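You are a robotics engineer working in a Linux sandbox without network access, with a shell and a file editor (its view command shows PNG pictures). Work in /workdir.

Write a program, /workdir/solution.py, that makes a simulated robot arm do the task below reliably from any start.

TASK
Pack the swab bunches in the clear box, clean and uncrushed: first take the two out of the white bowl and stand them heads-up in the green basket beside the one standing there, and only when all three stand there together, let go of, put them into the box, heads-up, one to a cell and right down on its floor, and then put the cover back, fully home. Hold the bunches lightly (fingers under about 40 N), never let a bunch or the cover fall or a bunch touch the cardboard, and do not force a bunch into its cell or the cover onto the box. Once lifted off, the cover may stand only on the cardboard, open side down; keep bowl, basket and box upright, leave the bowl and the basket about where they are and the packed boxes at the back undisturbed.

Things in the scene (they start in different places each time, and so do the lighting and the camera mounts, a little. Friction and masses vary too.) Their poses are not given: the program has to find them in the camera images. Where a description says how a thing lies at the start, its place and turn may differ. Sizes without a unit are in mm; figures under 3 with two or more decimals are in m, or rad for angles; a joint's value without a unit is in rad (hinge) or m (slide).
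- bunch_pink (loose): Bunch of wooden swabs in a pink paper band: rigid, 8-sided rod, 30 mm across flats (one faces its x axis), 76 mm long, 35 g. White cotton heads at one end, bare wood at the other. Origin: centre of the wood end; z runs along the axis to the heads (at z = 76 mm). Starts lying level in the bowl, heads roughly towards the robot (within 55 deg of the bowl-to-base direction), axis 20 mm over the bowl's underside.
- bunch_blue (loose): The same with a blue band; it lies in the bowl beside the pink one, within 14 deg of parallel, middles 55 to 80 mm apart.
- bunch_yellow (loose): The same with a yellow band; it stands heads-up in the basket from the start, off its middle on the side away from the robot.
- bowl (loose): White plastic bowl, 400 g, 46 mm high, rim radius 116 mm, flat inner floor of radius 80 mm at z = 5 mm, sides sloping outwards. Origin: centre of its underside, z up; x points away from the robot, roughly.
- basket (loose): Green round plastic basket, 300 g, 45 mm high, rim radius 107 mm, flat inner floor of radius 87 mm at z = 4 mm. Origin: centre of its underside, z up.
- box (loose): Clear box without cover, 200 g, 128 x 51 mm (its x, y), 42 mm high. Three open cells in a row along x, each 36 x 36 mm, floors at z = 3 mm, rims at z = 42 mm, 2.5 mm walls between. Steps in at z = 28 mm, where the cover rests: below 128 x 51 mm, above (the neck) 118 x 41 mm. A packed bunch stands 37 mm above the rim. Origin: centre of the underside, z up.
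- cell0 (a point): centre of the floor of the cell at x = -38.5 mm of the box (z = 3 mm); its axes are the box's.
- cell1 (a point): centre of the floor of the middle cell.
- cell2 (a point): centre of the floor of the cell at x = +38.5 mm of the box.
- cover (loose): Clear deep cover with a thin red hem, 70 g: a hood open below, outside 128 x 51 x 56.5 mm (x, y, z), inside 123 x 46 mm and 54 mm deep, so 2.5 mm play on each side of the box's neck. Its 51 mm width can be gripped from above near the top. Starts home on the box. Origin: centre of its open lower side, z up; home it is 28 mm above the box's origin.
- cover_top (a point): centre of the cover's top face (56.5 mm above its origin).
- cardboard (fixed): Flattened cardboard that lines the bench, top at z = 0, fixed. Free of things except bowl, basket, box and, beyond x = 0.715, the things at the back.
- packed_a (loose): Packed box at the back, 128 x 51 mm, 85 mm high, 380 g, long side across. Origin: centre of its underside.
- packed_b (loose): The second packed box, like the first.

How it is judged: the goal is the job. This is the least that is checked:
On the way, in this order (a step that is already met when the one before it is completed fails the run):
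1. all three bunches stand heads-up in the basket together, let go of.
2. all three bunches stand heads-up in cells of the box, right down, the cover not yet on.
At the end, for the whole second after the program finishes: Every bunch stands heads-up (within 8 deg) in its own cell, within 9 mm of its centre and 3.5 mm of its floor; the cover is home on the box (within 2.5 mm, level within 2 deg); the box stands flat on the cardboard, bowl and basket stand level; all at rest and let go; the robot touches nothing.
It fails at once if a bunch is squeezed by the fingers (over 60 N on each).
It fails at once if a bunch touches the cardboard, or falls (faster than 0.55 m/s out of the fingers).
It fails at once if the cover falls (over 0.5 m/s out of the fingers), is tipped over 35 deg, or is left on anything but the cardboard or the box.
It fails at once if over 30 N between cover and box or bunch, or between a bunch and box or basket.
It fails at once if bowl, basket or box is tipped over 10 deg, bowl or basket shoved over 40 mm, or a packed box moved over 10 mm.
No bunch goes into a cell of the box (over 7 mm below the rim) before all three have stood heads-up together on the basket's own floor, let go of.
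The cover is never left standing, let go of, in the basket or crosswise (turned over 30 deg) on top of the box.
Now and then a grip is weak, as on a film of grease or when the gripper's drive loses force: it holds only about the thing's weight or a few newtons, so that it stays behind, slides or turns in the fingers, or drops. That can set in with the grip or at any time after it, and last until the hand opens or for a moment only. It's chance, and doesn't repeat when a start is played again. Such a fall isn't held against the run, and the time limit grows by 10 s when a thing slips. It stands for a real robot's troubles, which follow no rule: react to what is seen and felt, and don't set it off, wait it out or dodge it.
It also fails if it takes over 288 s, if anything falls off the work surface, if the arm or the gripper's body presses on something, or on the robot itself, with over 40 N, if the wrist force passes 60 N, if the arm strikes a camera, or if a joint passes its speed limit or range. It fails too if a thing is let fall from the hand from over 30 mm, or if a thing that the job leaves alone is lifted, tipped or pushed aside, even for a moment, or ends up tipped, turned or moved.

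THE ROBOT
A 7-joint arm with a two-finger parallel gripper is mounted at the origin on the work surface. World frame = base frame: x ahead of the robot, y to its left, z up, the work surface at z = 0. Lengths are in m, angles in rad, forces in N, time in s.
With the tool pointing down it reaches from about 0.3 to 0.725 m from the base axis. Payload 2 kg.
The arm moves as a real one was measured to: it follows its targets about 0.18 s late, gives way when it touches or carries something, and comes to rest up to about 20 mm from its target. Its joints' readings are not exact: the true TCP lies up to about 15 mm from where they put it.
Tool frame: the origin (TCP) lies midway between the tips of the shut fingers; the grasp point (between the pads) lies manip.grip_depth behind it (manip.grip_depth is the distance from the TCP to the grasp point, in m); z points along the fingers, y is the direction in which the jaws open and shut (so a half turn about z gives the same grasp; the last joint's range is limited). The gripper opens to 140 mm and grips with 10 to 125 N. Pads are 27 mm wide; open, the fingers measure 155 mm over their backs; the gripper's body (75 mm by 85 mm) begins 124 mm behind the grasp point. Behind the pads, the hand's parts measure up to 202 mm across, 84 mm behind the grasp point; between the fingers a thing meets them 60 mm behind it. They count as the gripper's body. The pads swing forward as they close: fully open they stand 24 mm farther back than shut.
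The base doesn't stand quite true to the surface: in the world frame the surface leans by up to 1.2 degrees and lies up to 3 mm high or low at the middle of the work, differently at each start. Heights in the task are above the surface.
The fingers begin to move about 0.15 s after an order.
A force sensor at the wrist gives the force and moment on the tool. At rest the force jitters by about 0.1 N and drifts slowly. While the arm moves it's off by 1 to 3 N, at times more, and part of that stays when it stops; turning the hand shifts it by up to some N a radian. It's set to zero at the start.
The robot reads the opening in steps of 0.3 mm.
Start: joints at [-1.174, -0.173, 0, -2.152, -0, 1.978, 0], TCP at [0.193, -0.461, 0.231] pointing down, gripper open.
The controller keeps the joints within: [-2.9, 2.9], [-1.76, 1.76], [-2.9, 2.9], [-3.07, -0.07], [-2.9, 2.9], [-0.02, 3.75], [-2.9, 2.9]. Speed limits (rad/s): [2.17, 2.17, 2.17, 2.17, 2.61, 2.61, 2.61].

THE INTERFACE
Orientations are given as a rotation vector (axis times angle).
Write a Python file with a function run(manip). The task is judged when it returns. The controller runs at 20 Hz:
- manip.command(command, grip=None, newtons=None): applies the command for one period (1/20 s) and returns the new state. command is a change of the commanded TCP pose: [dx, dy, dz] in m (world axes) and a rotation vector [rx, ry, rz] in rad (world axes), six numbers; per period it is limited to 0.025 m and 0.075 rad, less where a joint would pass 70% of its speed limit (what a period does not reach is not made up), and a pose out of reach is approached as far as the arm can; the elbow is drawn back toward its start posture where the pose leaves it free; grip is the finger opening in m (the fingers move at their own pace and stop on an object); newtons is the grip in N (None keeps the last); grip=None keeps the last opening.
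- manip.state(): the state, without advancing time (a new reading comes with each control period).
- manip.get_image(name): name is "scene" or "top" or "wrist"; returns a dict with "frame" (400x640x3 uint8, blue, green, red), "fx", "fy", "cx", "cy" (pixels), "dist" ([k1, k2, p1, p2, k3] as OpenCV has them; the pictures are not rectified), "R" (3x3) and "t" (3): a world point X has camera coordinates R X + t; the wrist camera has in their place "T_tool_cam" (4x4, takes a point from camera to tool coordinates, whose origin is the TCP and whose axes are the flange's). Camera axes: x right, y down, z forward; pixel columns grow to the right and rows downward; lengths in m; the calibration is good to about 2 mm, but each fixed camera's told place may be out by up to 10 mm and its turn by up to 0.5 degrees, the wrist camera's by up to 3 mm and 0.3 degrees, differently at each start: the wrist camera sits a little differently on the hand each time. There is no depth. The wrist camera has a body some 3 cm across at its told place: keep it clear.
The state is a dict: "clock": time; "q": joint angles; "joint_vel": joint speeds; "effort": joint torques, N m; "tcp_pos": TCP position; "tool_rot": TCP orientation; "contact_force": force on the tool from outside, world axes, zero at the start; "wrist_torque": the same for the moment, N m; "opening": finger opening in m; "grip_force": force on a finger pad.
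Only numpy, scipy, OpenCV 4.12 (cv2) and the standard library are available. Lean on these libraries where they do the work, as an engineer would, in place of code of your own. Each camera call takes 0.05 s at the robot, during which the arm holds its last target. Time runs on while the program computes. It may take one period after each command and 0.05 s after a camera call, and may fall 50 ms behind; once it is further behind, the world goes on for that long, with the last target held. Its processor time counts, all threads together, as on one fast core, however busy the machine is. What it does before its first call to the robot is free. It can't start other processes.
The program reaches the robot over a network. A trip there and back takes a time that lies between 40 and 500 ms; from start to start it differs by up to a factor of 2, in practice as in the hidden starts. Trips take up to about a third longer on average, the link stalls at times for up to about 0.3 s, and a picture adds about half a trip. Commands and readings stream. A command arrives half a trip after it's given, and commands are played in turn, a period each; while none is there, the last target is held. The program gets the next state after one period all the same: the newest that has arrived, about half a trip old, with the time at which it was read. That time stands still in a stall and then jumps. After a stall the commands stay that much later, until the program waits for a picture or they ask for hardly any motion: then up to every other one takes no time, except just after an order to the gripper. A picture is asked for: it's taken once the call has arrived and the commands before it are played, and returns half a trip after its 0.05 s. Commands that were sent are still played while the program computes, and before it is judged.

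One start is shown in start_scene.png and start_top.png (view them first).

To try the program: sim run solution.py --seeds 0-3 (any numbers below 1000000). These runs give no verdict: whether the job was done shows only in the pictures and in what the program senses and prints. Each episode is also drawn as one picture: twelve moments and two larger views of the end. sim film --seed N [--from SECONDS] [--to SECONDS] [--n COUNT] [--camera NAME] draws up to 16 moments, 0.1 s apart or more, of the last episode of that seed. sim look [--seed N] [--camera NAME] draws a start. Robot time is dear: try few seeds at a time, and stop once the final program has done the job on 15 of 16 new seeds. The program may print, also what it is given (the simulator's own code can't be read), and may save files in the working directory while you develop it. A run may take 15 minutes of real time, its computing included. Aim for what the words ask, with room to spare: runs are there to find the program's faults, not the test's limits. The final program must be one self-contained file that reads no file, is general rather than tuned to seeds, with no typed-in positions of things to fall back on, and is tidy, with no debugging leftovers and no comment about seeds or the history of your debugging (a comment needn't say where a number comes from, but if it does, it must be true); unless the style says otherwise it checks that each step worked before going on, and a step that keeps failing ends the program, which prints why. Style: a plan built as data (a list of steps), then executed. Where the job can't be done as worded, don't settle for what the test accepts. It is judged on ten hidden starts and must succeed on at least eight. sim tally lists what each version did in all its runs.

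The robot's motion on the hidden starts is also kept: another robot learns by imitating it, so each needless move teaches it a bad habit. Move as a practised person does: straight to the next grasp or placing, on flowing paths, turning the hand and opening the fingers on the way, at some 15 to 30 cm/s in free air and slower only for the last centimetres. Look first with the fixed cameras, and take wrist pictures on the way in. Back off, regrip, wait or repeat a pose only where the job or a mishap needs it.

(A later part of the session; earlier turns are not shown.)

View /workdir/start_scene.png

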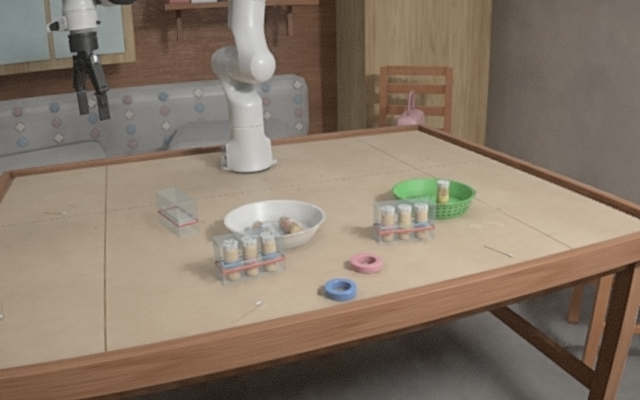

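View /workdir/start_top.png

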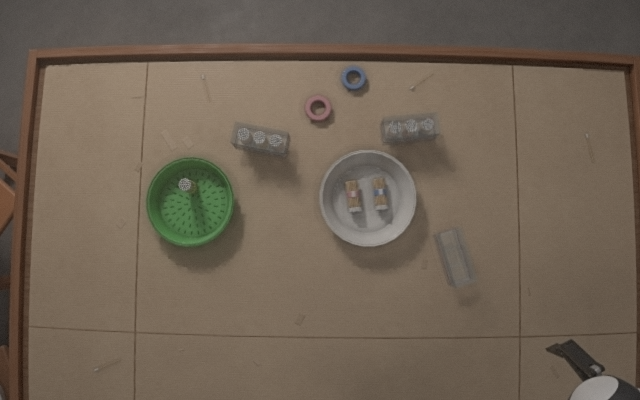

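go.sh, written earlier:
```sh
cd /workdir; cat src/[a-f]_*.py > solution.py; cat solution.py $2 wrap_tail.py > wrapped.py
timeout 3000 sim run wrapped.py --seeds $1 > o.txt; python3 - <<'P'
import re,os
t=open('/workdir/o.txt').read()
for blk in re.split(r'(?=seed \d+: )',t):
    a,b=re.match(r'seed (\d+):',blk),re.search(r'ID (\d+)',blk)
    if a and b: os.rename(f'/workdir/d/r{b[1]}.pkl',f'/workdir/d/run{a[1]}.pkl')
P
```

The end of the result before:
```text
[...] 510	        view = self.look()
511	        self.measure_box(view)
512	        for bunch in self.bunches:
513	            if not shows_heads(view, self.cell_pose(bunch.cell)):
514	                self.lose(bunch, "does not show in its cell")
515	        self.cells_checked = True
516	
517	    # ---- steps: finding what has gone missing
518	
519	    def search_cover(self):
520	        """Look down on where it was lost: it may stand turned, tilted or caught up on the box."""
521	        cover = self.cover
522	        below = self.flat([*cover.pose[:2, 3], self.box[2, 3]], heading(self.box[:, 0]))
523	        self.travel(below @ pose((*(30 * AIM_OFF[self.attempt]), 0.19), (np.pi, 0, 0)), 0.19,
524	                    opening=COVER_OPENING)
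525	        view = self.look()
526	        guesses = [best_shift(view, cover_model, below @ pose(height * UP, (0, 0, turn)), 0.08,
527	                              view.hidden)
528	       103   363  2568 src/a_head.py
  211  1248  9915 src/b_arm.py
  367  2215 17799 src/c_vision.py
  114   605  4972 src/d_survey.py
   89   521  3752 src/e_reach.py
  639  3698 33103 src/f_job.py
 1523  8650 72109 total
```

```bash
cd /workdir && sed -n '525,$p' src/f_job.py; sed -n '292,$p' src/c_vision.py; cat src/d_survey.py src/e_reach.py
```

```bash
cd /workdir && cat go.sh; cat ov.py; sim tally
```

```text
        view = self.look()
        guesses = [best_shift(view, cover_model, below @ pose(height * UP, (0, 0, turn)), 0.08,
                              view.hidden)
                   for height in (0, BOX_STEP, 0.05, 0.08) for turn in np.linspace(-0.9, 0.9, 19)]
        guesses.sort(key=lambda f: -f.quality)
        result = max((fit(view, cover_model, guess.pose, (0.01,) * 3 + (0.15,) * 3, 0.025)
                      for guess in guesses[:6]), key=lambda f: f.quality)
        if result.quality < SEEN:
            raise Mishap("the cover does not show standing")
        cover.pose, cover.fallen, self.missing = result.pose, True, None
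        cover.place = (PARKED if self.cover_stands_at(0, 0.012) else
                       ON_BOX if self.cover_stands_at(BOX_STEP, 0.005) else LOOSE)

    def search_bunches(self):
        """Draw the arm back out of the top camera's way and take stock of the unpacked bunches."""
        side = np.clip(self.arm.goal[1, 3], -0.3, 0.3) * (-1) ** self.attempt
        self.travel(hand((0.3, side, 0.22), 0.0), 0.2, rise=0.07, opening=BUNCH_OPENING)
        view = self.top_view(self.manip.get_image("top"))
        self.bowl, self.basket = find_dishes(view)
        packed = [bunch for bunch in self.those(IN_CELL) if bunch is not self.missing]
        hide = [apply(T, SHUT_BOX_HULL) for T in self.packed] + [b.body for b in packed]
        poses = find_bunches(view, self.bowl, self.basket, hide)[:3 - len(packed)]
        if len(packed) + len(poses) < 3:
            raise Mishap("the top camera does not show all the bunches")
        self.bunches = packed + [self.recognise(T) for T in poses]
        self.missing, self.cells_checked = None, False

    def recognise(self, T):
        """The bunch that the top camera has found at T."""
        bunch = new_bunch(T, LOOSE)
        x, y, _ = apply(inverse(self.box), T[:3, 3])
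        known = min(self.bunches, key=lambda b: norm(middle_of(b.pose) - middle_of(T)))
        if not stands(T):
            bunch.fallen = True
            if floor_under(middle_of(T), self.bowl, self.basket) == BOWL_FLOOR:
                bunch.pose = heads_inward(T)
        elif abs(x) < BOX_HALF[0] and abs(y) < BOX_HALF[1]:
            bunch.place, bunch.cell = IN_CELL, int(np.clip(round(x / CELL_PITCH), -1, 1))
            bunch.pose = self.cell_pose(bunch.cell)
        elif apart(T, self.basket) < BASKET_RADIUS:
            still = known is not self.missing and apart(known.pose, T) < 0.02
            bunch.place, bunch.flats = IN_BASKET, known.flats if still else None
        return bunch


# ---------------------------------------------------------------- the plan

Step = namedtuple("Step", "name action arguments", defaults=((),))


def make_plan(job):
    """The steps that lead from what is known now to the shut box."""
    if job.missing is job.cover:
        return [Step("search for the cover", Job.search_cover)]
    if job.missing:
        return [Step("search for the bunches", Job.search_bunches)]
    plan, cover, cells = [], job.cover, job.free_cells()
    if not job.cells_checked:
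        if cover.place in (ON_BOX, LOOSE):
            plan.append(Step("lift the cover", Job.pick_cover))
        if cover.place != PARKED:
            plan.append(Step("stand the cover on the cardboard", Job.park_cover))

        loose = sorted(job.those(LOOSE), key=lambda b: norm(b.pose[:2, 3] - job.basket[:2, 3]))
        standing = len(job.those(IN_BASKET))
        if job.those(IN_HAND) and job.all_stood and not job.held.picked_lying:
            cell = cells.pop(0)
            plan.append(Step(f"put a bunch in cell {cell + 1}", Job.put_in_cell, (cell,)))
        elif job.those(IN_HAND) and job.held.awkward:
            plan.append(Step("lay the bunch in the bowl", Job.lay_in_bowl))
            loose.insert(0, job.held)
        elif job.those(IN_HAND):
            standing += 1
            plan.append(Step(f"stand bunch {standing} in the basket", Job.stand_in_basket))
        for number, bunch in enumerate(loose, standing + 1):
            standing_up = stands(bunch.pose) and not bunch.awkward
            pick = Job.pick_standing if standing_up else Job.pick_lying
            plan += [Step(f"pick up bunch {number}", pick, (bunch,)),
                     Step(f"stand bunch {number} in the basket", Job.stand_in_basket)]
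        for cell in cells:
            plan += [Step(f"take a bunch for cell {cell + 1}", Job.pick_standing),
                     Step(f"put a bunch in cell {cell + 1}", Job.put_in_cell, (cell,))]
        plan.append(Step("check the cells", Job.check_cells))

    if not job.cells_checked or cover.place in (PARKED, LOOSE):
        plan.append(Step("pick up the cover", Job.pick_cover))
    if not job.cells_checked or cover.place != ON_BOX:
        plan.append(Step("put the cover on the box", Job.shut_box))
    return plan + [Step("check the cover", Job.check_shut)]


def execute(job, plan, failures):
    """Run the steps in turn, up to the first mishap."""
    for step in plan:
        print(f"{job.arm.state['clock']:6.1f} s  {step.name}")
        job.attempt = failures[step.name]
        try:
            step.action(job, *step.arguments)
        except Mishap as mishap:
            print(f"          {mishap}")
            failures[step.name] += 1
            job.upset = True
            if failures[step.name] == ATTEMPTS:
                raise GiveUp(f"'{step.name}' failed {ATTEMPTS} times: {mishap}") from mishap
            return


def run(manip):
    try:
        job, failures = Job(manip), Counter()
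        while not job.done:
            execute(job, make_plan(job), failures)
        print("Done: the three bunches are packed and the cover is home.")
    except GiveUp as reason:
        print(f"Stopped: {reason}.")
    before, top, after = (response[index, peak + k] for k in (-1, 0, 1))
    found = seen & (top > 0.45) & (top >= before) & (top >= after)
    offset = offsets[peak] + 0.25 * (after - before) / np.maximum(2 * top - before - after, 1e-6)
    return seen, found, pixels + offset[:, None] * normals, normals


def fit(view, model, guess, spread, reach=0.0, hide=()):
    """Pose of a thing from its edges.

    `spread` says how far the guess may be out along and about the thing's own axes,
    `reach` how far to search the picture first, `hide` which bodies stand in front of it.
    """
    hidden = view.hidden | view.cover(hide) if len(hide) else view.hidden
    start = best_shift(view, model, guess, reach, hidden).pose if reach else guess
    spread, x = np.array(spread), np.zeros(6)

    def at(x):
        return start @ pose(x[:3] * spread[:3], x[3:] * spread[3:])
    for span in (8, 4, 2) if reach > 0.02 else (4, 3, 2):
        rows = model(apply(inverse(at(x)), view.eye[:3, 3]))
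        seen, found, spots, normals = _find_edges(view, rows, at(x), span, hidden)
        if found.sum() < 10:
            return Fit(guess, 0.0)
        points, spots, normals = rows[found, :3], spots[found], normals[found]
        weight = 1 / (0.3 * np.sqrt(len(points) / 8))

        def misfit(x):
            return ((view.project(apply(at(x), points)) - spots) * normals).sum(axis=1)

        def residuals(x):
            pixels = misfit(x)
            return np.concatenate([weight * pixels / (1 + (pixels / (0.3 * span)) ** 2) ** 0.35, x])
        x = least_squares(residuals, x, method="lm", xtol=1e-3, ftol=3e-3, max_nfev=35).x
    return Fit(at(x), (np.abs(misfit(x)) < 1.0).sum() / max(seen.sum(), 0.35 * len(rows)))


def bunch_colours(view, bunch):
    """How well wood, heads and the gap below the wood end show their colours there, 0 .. 1."""
    facing = heading(apply(inverse(bunch), view.eye[:3, 3]))
    skin = np.array([0.014 * level(facing + angle) for angle in (-0.5, -0.25, 0, 0.25, 0.5)])
    shares = []
    for heights, layer, sign, least in (((3, 9, 15, 21), WARM, 1, 0.03), ((42, 51, 60), WARM, 1, 0.03),
                                        ((66, 70, 74), PALE, 1, 0.12), ((-4, -8), WARM, -1, -0.05)):
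        points = (skin + 1e-3 * np.array(heights)[:, None, None] * UP).reshape(-1, 3)
        pixels = _nearest(view.hidden, view.project(apply(bunch, points)))
        right = (sign * view.layers[layer][pixels] > least)[view.hidden[pixels] == 0]
        shares.append((right.sum() + 0.25) / (len(right) + 0.5))
    return np.mean(shares)


def shows_heads(view, bunch):
    """Whether the picture is pale where a standing bunch's heads should be."""
    points = np.vstack([ring(radius, BUNCH_LENGTH) for radius in (0.004, 0.008, 0.011)])
    pixels = _nearest(view.hidden, view.project(apply(bunch, points)))
    return np.median(view.layers[PALE][pixels]) > 0.14


def heads_grain(view, bunch):
    """How striped the picture is where the bunch's heads should be."""
    facing = heading(apply(inverse(bunch), view.eye[:3, 3]))
    points = [BUNCH_RADIUS * level(facing + angle) + z * UP
              for z in (0.067, 0.07, 0.073) for angle in np.linspace(-0.8, 0.8, 25)]
    shade = view.layers[DARK][_nearest(view.hidden, view.project(apply(bunch, points)))]
    return np.median(np.abs(np.diff(shade)))


def wrist_mount(lens, shot, opening):
    """The wrist camera's pose on the hand, corrected by where it sees the fingertips."""
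    told = np.array(shot["T_tool_cam"])
    rows = fingertip_edges(opening)
    rows[:, :3] -= told[:3, 3]
    result = fit(View(lens, shot["frame"], told), lambda eye: rows, pose(told[:3, 3]),
                 (0.002,) * 3 + (0.002,) * 3, 0.006)
    return pose(told[:3, 3]) @ inverse(result.pose) @ told if result.quality > 0.6 else told


# ---------------------------------------------------------------- the top camera's survey

GRID_STEP = 0.005
GRID = np.stack([*np.mgrid[0.15:0.95:GRID_STEP, -0.65:0.65:GRID_STEP], np.zeros((160, 260))], -1)
ON_BENCH = (0.01, 0.01, 0.001, 0.002, 0.002, 0.1)       # spread of a thing that stands flat
LYING = (0.001, 0.01, 0.01, 0.15, 0.01, 0.001)          # the same for a lying bunch


def lying(middle, yaw):
    """Pose of a bunch that lies with its heads toward `yaw`; its y axis is level."""
    return upright(middle, yaw) @ pose(rotvec=(0, np.pi / 2, 0)) @ pose(-BUNCH_LENGTH / 2 * UP)


def end_for_end(bunch):
    """The lying bunch whose wood takes up the same place, with its heads at the other end."""
    return bunch @ pose(HEADS_FROM * UP, (np.pi, 0, 0))


def heads_inward(bunch):
    """White heads hardly show in the white bowl: take them to point toward the robot."""
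    return end_for_end(bunch) if bunch[:2, 2] @ bunch[:2, 3] > 0 else bunch


def middle_of(bunch):
    return apply(bunch, BUNCH_LENGTH / 2 * UP)


def stands(bunch):
    return bunch[2, 2] > np.cos(0.2)


def match_shape(image, half, yaw=None):
    """How well a disc (no yaw) or a rectangle with a bare border fits at each grid point."""
    x, y = GRID_STEP * np.mgrid[-28:29, -28:29]
    if yaw is None:
        outside = np.hypot(x, y) - half
    else:
        c, s = np.cos(yaw), np.sin(yaw)
        outside = np.maximum(abs(c * x + s * y) - half[0], abs(c * y - s * x) - half[1])
    inside, border = outside < 0, (outside > 0.004) & (outside < 0.018)
    return cv2.filter2D(np.float32(image), -1,
                        np.float32(inside / inside.sum() - 0.7 * border / border.sum()))


def peak_of(scores):
    return np.unravel_index(scores.argmax(), scores.shape)


def find_dishes(view):
    """Poses of the bowl and the basket."""
    green = view.layers[GREEN] > 0.2
    found = []
    for name, mask, radius, model in (
            ("bowl", (view.layers[COOL] > 0.15) & ~green, BOWL_RADIUS, bowl_model),
            ("basket", green, BASKET_RADIUS, basket_model)):
        spot = GRID[peak_of(match_shape(view.plan_view(np.float32(mask), 0.045), radius))]
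        result = fit(view, model, pose(spot), ON_BENCH)
        if result.quality < 0.4:
            raise GiveUp(f"the top camera does not show the {name}")
        found.append(result.pose)
    return found


def find_boxes(view, hide, count):
    """Rough poses of the `count` clearest box-sized things."""
    clear = (view.layers[COOL] / 0.12).clip(0, 1) * (1 - view.cover(hide, 2))
    image, yaws = view.plan_view(np.float32(clear), 0.045), np.radians(np.arange(-90, 90, 7.5))
    scores = np.stack([match_shape(image, BOX_HALF + 0.004, yaw) for yaw in yaws])
    found = []
    for _ in range(count):
        k, i, j = peak_of(scores)
        if scores[k, i, j] > 0.45:
            found.append(upright(GRID[i, j], yaws[k]))
        scores[:, np.linalg.norm(GRID - GRID[i, j], axis=-1) < 0.07] = 0
    return found


def floor_under(spot, bowl, basket):
    for dish, radius, floor in ((bowl, BOWL_RADIUS, BOWL_FLOOR),
                                (basket, BASKET_RADIUS, BASKET_FLOOR)):
        if norm(spot[:2] - dish[:2, 3]) < radius:
            return floor
    return 0.0


def find_bunches(view, bowl, basket, hide):
    """Poses of the bunches that lie or stand outside the bodies in `hide`, best first."""
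    layers, hidden = view.layers, view.hidden | view.cover(hide, 2)
    in_bowl = view.cover([apply(bowl, BOWL_HULL)], 2)
    free = np.ones_like(hidden) - (hidden | in_bowl)
    well_in_bowl = cv2.erode(in_bowl, np.ones((13, 13), np.uint8)) > 0
    heads = cv2.erode(np.uint8(layers[PALE] > 0.17) & free, np.ones((5, 5), np.uint8)) > 0
    marks = (layers[WARM] > np.where(well_in_bowl, -0.05, 0.08)) | heads
    _, _, stats, centres = cv2.connectedComponentsWithStats(np.uint8(marks & (hidden == 0)))
    found = []
    for area, centre in zip(stats[1:, cv2.CC_STAT_AREA], centres[1:]):
        spot = view.on_plane(centre, 0.03)
        if not (8 <= area <= 600 and 0.28 < spot[0] < 0.8 and abs(spot[1]) < 0.6):
            continue
        floor = floor_under(spot, bowl, basket)
        model = headless_bunch_model if floor == BOWL_FLOOR else bunch_model
        flat = max((best_shift(view, model, lying([*spot[:2], floor + BUNCH_RADIUS], yaw),
                               0.025, hidden) for yaw in np.radians(np.arange(0, 360, 15))),
                   key=lambda f: f.quality)
        found.append(flat._replace(pose=fit(view, model, flat.pose, LYING).pose))
        top = view.on_plane(centre, floor + BUNCH_LENGTH)
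        found.append(best_shift(view, heads_model, pose([*top[:2], floor]), 0.015, hidden))
    kept = []
    for result in sorted(found, key=lambda f: -f.quality):
        if all(norm(middle_of(result.pose) - middle_of(k.pose)) > 0.04 for k in kept):
            kept.append(result)
    return [result.pose for result in kept if result.quality > 0.35]


# ---------------------------------------------------------------- where the hand can go

TRAVEL = 0.16                   # TCP height at which a hanging bunch clears everything
TRAVEL_EMPTY = 0.135            # the same for the empty hand
# The hand, the wrist and its camera as spheres (x, y, z, radius) in the tool frame.
HAND = np.array([(0, s * y, z, r) for s in (1, -1) for y, z, r in (
    (0.026, -0.012, 0.014), (0.026, -0.04, 0.014), (0.03, -0.066, 0.019), (0.05, -0.08, 0.019),
    (0.048, -0.11, 0.019), (0.045, -0.145, 0.02), (0.008, -0.18, 0.04))]
    + [(0, 0, -0.22, 0.045), (0, 0, -0.28, 0.055), (0, 0, -0.35, 0.07),
       (-0.08, 0.02, -0.222, 0.025)])


def hand(position, yaw, tilt=0.0):
    """Tool pose pointing down, or `tilt` toward `yaw`; the camera is on the side away from it."""
    return upright(position, yaw) @ pose(rotvec=(0, -tilt, 0)) @ pose(rotvec=(np.pi, 0, 0))


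def half_turned(tool):
    return tool @ pose(rotvec=(0, 0, np.pi))


def box_posts(T, height):
    """A box as upright cylinders (x, y, radius, height)."""
    return [(*apply(T, (x, 0, 0))[:2], 0.031, height) for x in (-0.045, -0.015, 0.015, 0.045)]


def rim_posts(T, radius):
    return [(x, y, 0.002, 0.046) for x, y, _ in apply(T, ring(radius, 0, 30))]


def clearance(spheres, posts):
    posts = np.array(posts)
    across = np.linalg.norm(spheres[:, None, :2] - posts[:, :2], axis=-1) - posts[:, 2]
    above = spheres[:, None, 2] - posts[:, 3]
    return (np.hypot(across.clip(0), above.clip(0)) - spheres[:, 3:]).min()


def hand_clearance(tool, posts):
    return clearance(np.column_stack([apply(tool, HAND[:, :3]), HAND[:, 3]]), posts)


def effort_of(q, targets):
    """Seconds, roughly, to pass through the poses from joints q; inf if the arm cannot."""
    seconds = 0.0
    for target in targets:
        start = kinematics(q)[0]
        step = sweep(start, target)
        length = max(norm(step[:3]) / CRUISE, norm(step[3:]) / TURN_RATE)
        count = 1 + int(length / 0.2)
        for k in range(1, count + 1):
            there = joints_for(q, swept(start, step * k / count), length / count / PERIOD)
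            margin = np.minimum(there - Q_MIN, Q_MAX - there)
            if margin.min() < 0.1 or there[3] > Q_MAX[3] - 0.3:
                return np.inf
            seconds += max(length / count, 1.5 * PERIOD * np.abs((there - q) / Q_STEP).max())
            q = there
        seconds += 3 * max(0.0, 0.55 - margin.min())
        seconds += 4 * max(0.0, abs(q[2]) - 0.5)        # the elbow swung out
        seconds += 4 * max(0.0, abs(q[4]) - 1.3)        # the forearm rolled over
        seconds += 6 * max(0.0, q[3] + 1.2)             # the elbow nearly straight
        seconds += 8 * max(0.0, q[5] - 2.8)             # the hand nearly in line with the forearm
    return seconds


def detour(start, target):
    """A pose on the way, in the middle of the arm's reach and with its wrist unwound."""
    bearing = heading(start[:, 3] + target[:, 3])
    return hand(0.55 * level(bearing) + max(target[2, 3], TRAVEL) * UP, bearing)


def easiest(q, options, enough):
    """The quickest of the first few options that are within reach.

    An option is (penalty in seconds, poses to pass through, result).
    """
    rated = []
    for penalty, targets, result in options:
        seconds = effort_of(q, targets)
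        if np.isinf(seconds):
            seconds = effort_of(q, [detour(kinematics(q)[0], targets[0])] + targets)
        if np.isfinite(seconds):
            rated.append((seconds + penalty, len(rated), result))
        if len(rated) == enough:
            break
    if not rated:
        raise Mishap("no hand pose for the next move is within reach and clear of the things")
    return min(rated)[2]
```

```text
cd /workdir; cat src/[a-f]_*.py > solution.py; cat solution.py $2 wrap_tail.py > wrapped.py
timeout 3000 sim run wrapped.py --seeds $1 > o.txt; python3 - <<'P'
import re,os
t=open('/workdir/o.txt').read()
for blk in re.split(r'(?=seed \d+: )',t):
    a,b=re.match(r'seed (\d+):',blk),re.search(r'ID (\d+)',blk)
    if a and b: os.rename(f'/workdir/d/r{b[1]}.pkl',f'/workdir/d/run{a[1]}.pkl')
P

# forced faults: (n-th grasp, lateral distance from the grasp at which the fingers let go)
FAULTS=PLAN
_take=Job.take;_n=[0,None,0]
def take(s,t,g):
    _take(s,t,g);_n[0]+=1
    _n[1]=FAULTS.get(_n[0])
Job.take=take
_wg=Job.watch_grip
def wg(s):
    if _n[2]:
        _n[2]-=1
        if not _n[2]:s.arm.set_fingers(0.)
    elif _n[1] is not None and s.held and _n[1](s):
        print('   FORCED DROP',s.arm.pose[:3,3].round(3));_n[1]=None;_n[2]=3;s.arm.set_fingers(s.held.width+.004)
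    _wg(s)
Job.watch_grip=wg
def far(d):return lambda s:apart(s.arm.pose,s.held.taken_from[0])>d
def near_basket(d):return lambda s:apart(s.arm.pose,s.basket)<d
def near_box(d):return lambda s:apart(s.arm.pose,s.box)<d
versions 1-4: 28 runs
version 5, wrapped.py: 1 runs, on seeds 0; peak wrist force 6 N, highest fall 0 mm, largest shift of a thing to be left alone 0 mm
version 6, wrapped.py: 1 runs, on seeds 0; peak wrist force 7 N, highest fall 0 mm, largest shift of a thing to be left alone 0 mm
version 7, wrapped.py: 1 runs, on seeds 0; peak wrist force 5 N, highest fall 0 mm, largest shift of a thing to be left alone 0 mm
version 8, wrapped.py: 1 runs, on seeds 0; peak wrist force 5 N, highest fall 0 mm, largest shift of a thing to be left alone 0 mm
version 9, wrapped.py: 1 runs, on seeds 0; peak wrist force 6 N, highest fall 0 mm, largest shift of a thing to be left alone 0 mm
version 10, wrapped.py: 4 runs, on seeds 1-4; peak wrist force 8 N, highest fall 0 mm, largest shift of a thing to be left alone 0 mm
version 11, wrapped.py: 4 runs, on seeds 3,5,7-8; peak wrist force 10 N, highest fall 0 mm, largest shift of a thing to be left alone 2 mm
version 12, wrapped.py: 4 runs, on seeds 3,7,9,12; peak wrist force 10 N, highest fall 0 mm, largest shift of a thing to be left alone 1 mm
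version 13, wrapped.py: 4 runs, on seeds 12-14,20; peak wrist force 10 N, highest fall 0 mm, largest shift of a thing to be left alone 0 mm
version 14, wrapped.py: 1 runs, on seeds 14; peak wrist force 7 N, highest fall 61 mm, largest shift of a thing to be left alone 1 mm
version 15, wrapped.py: 2 runs, on seeds 6,10; peak wrist force 8 N, highest fall 61 mm, largest shift of a thing to be left alone 0 mm
version 16, wrapped.py: 2 runs, on seeds 6,10; peak wrist force 13 N, highest fall 86 mm, largest shift of a thing to be left alone 1 mm
The program as it stands hasn't run.
```

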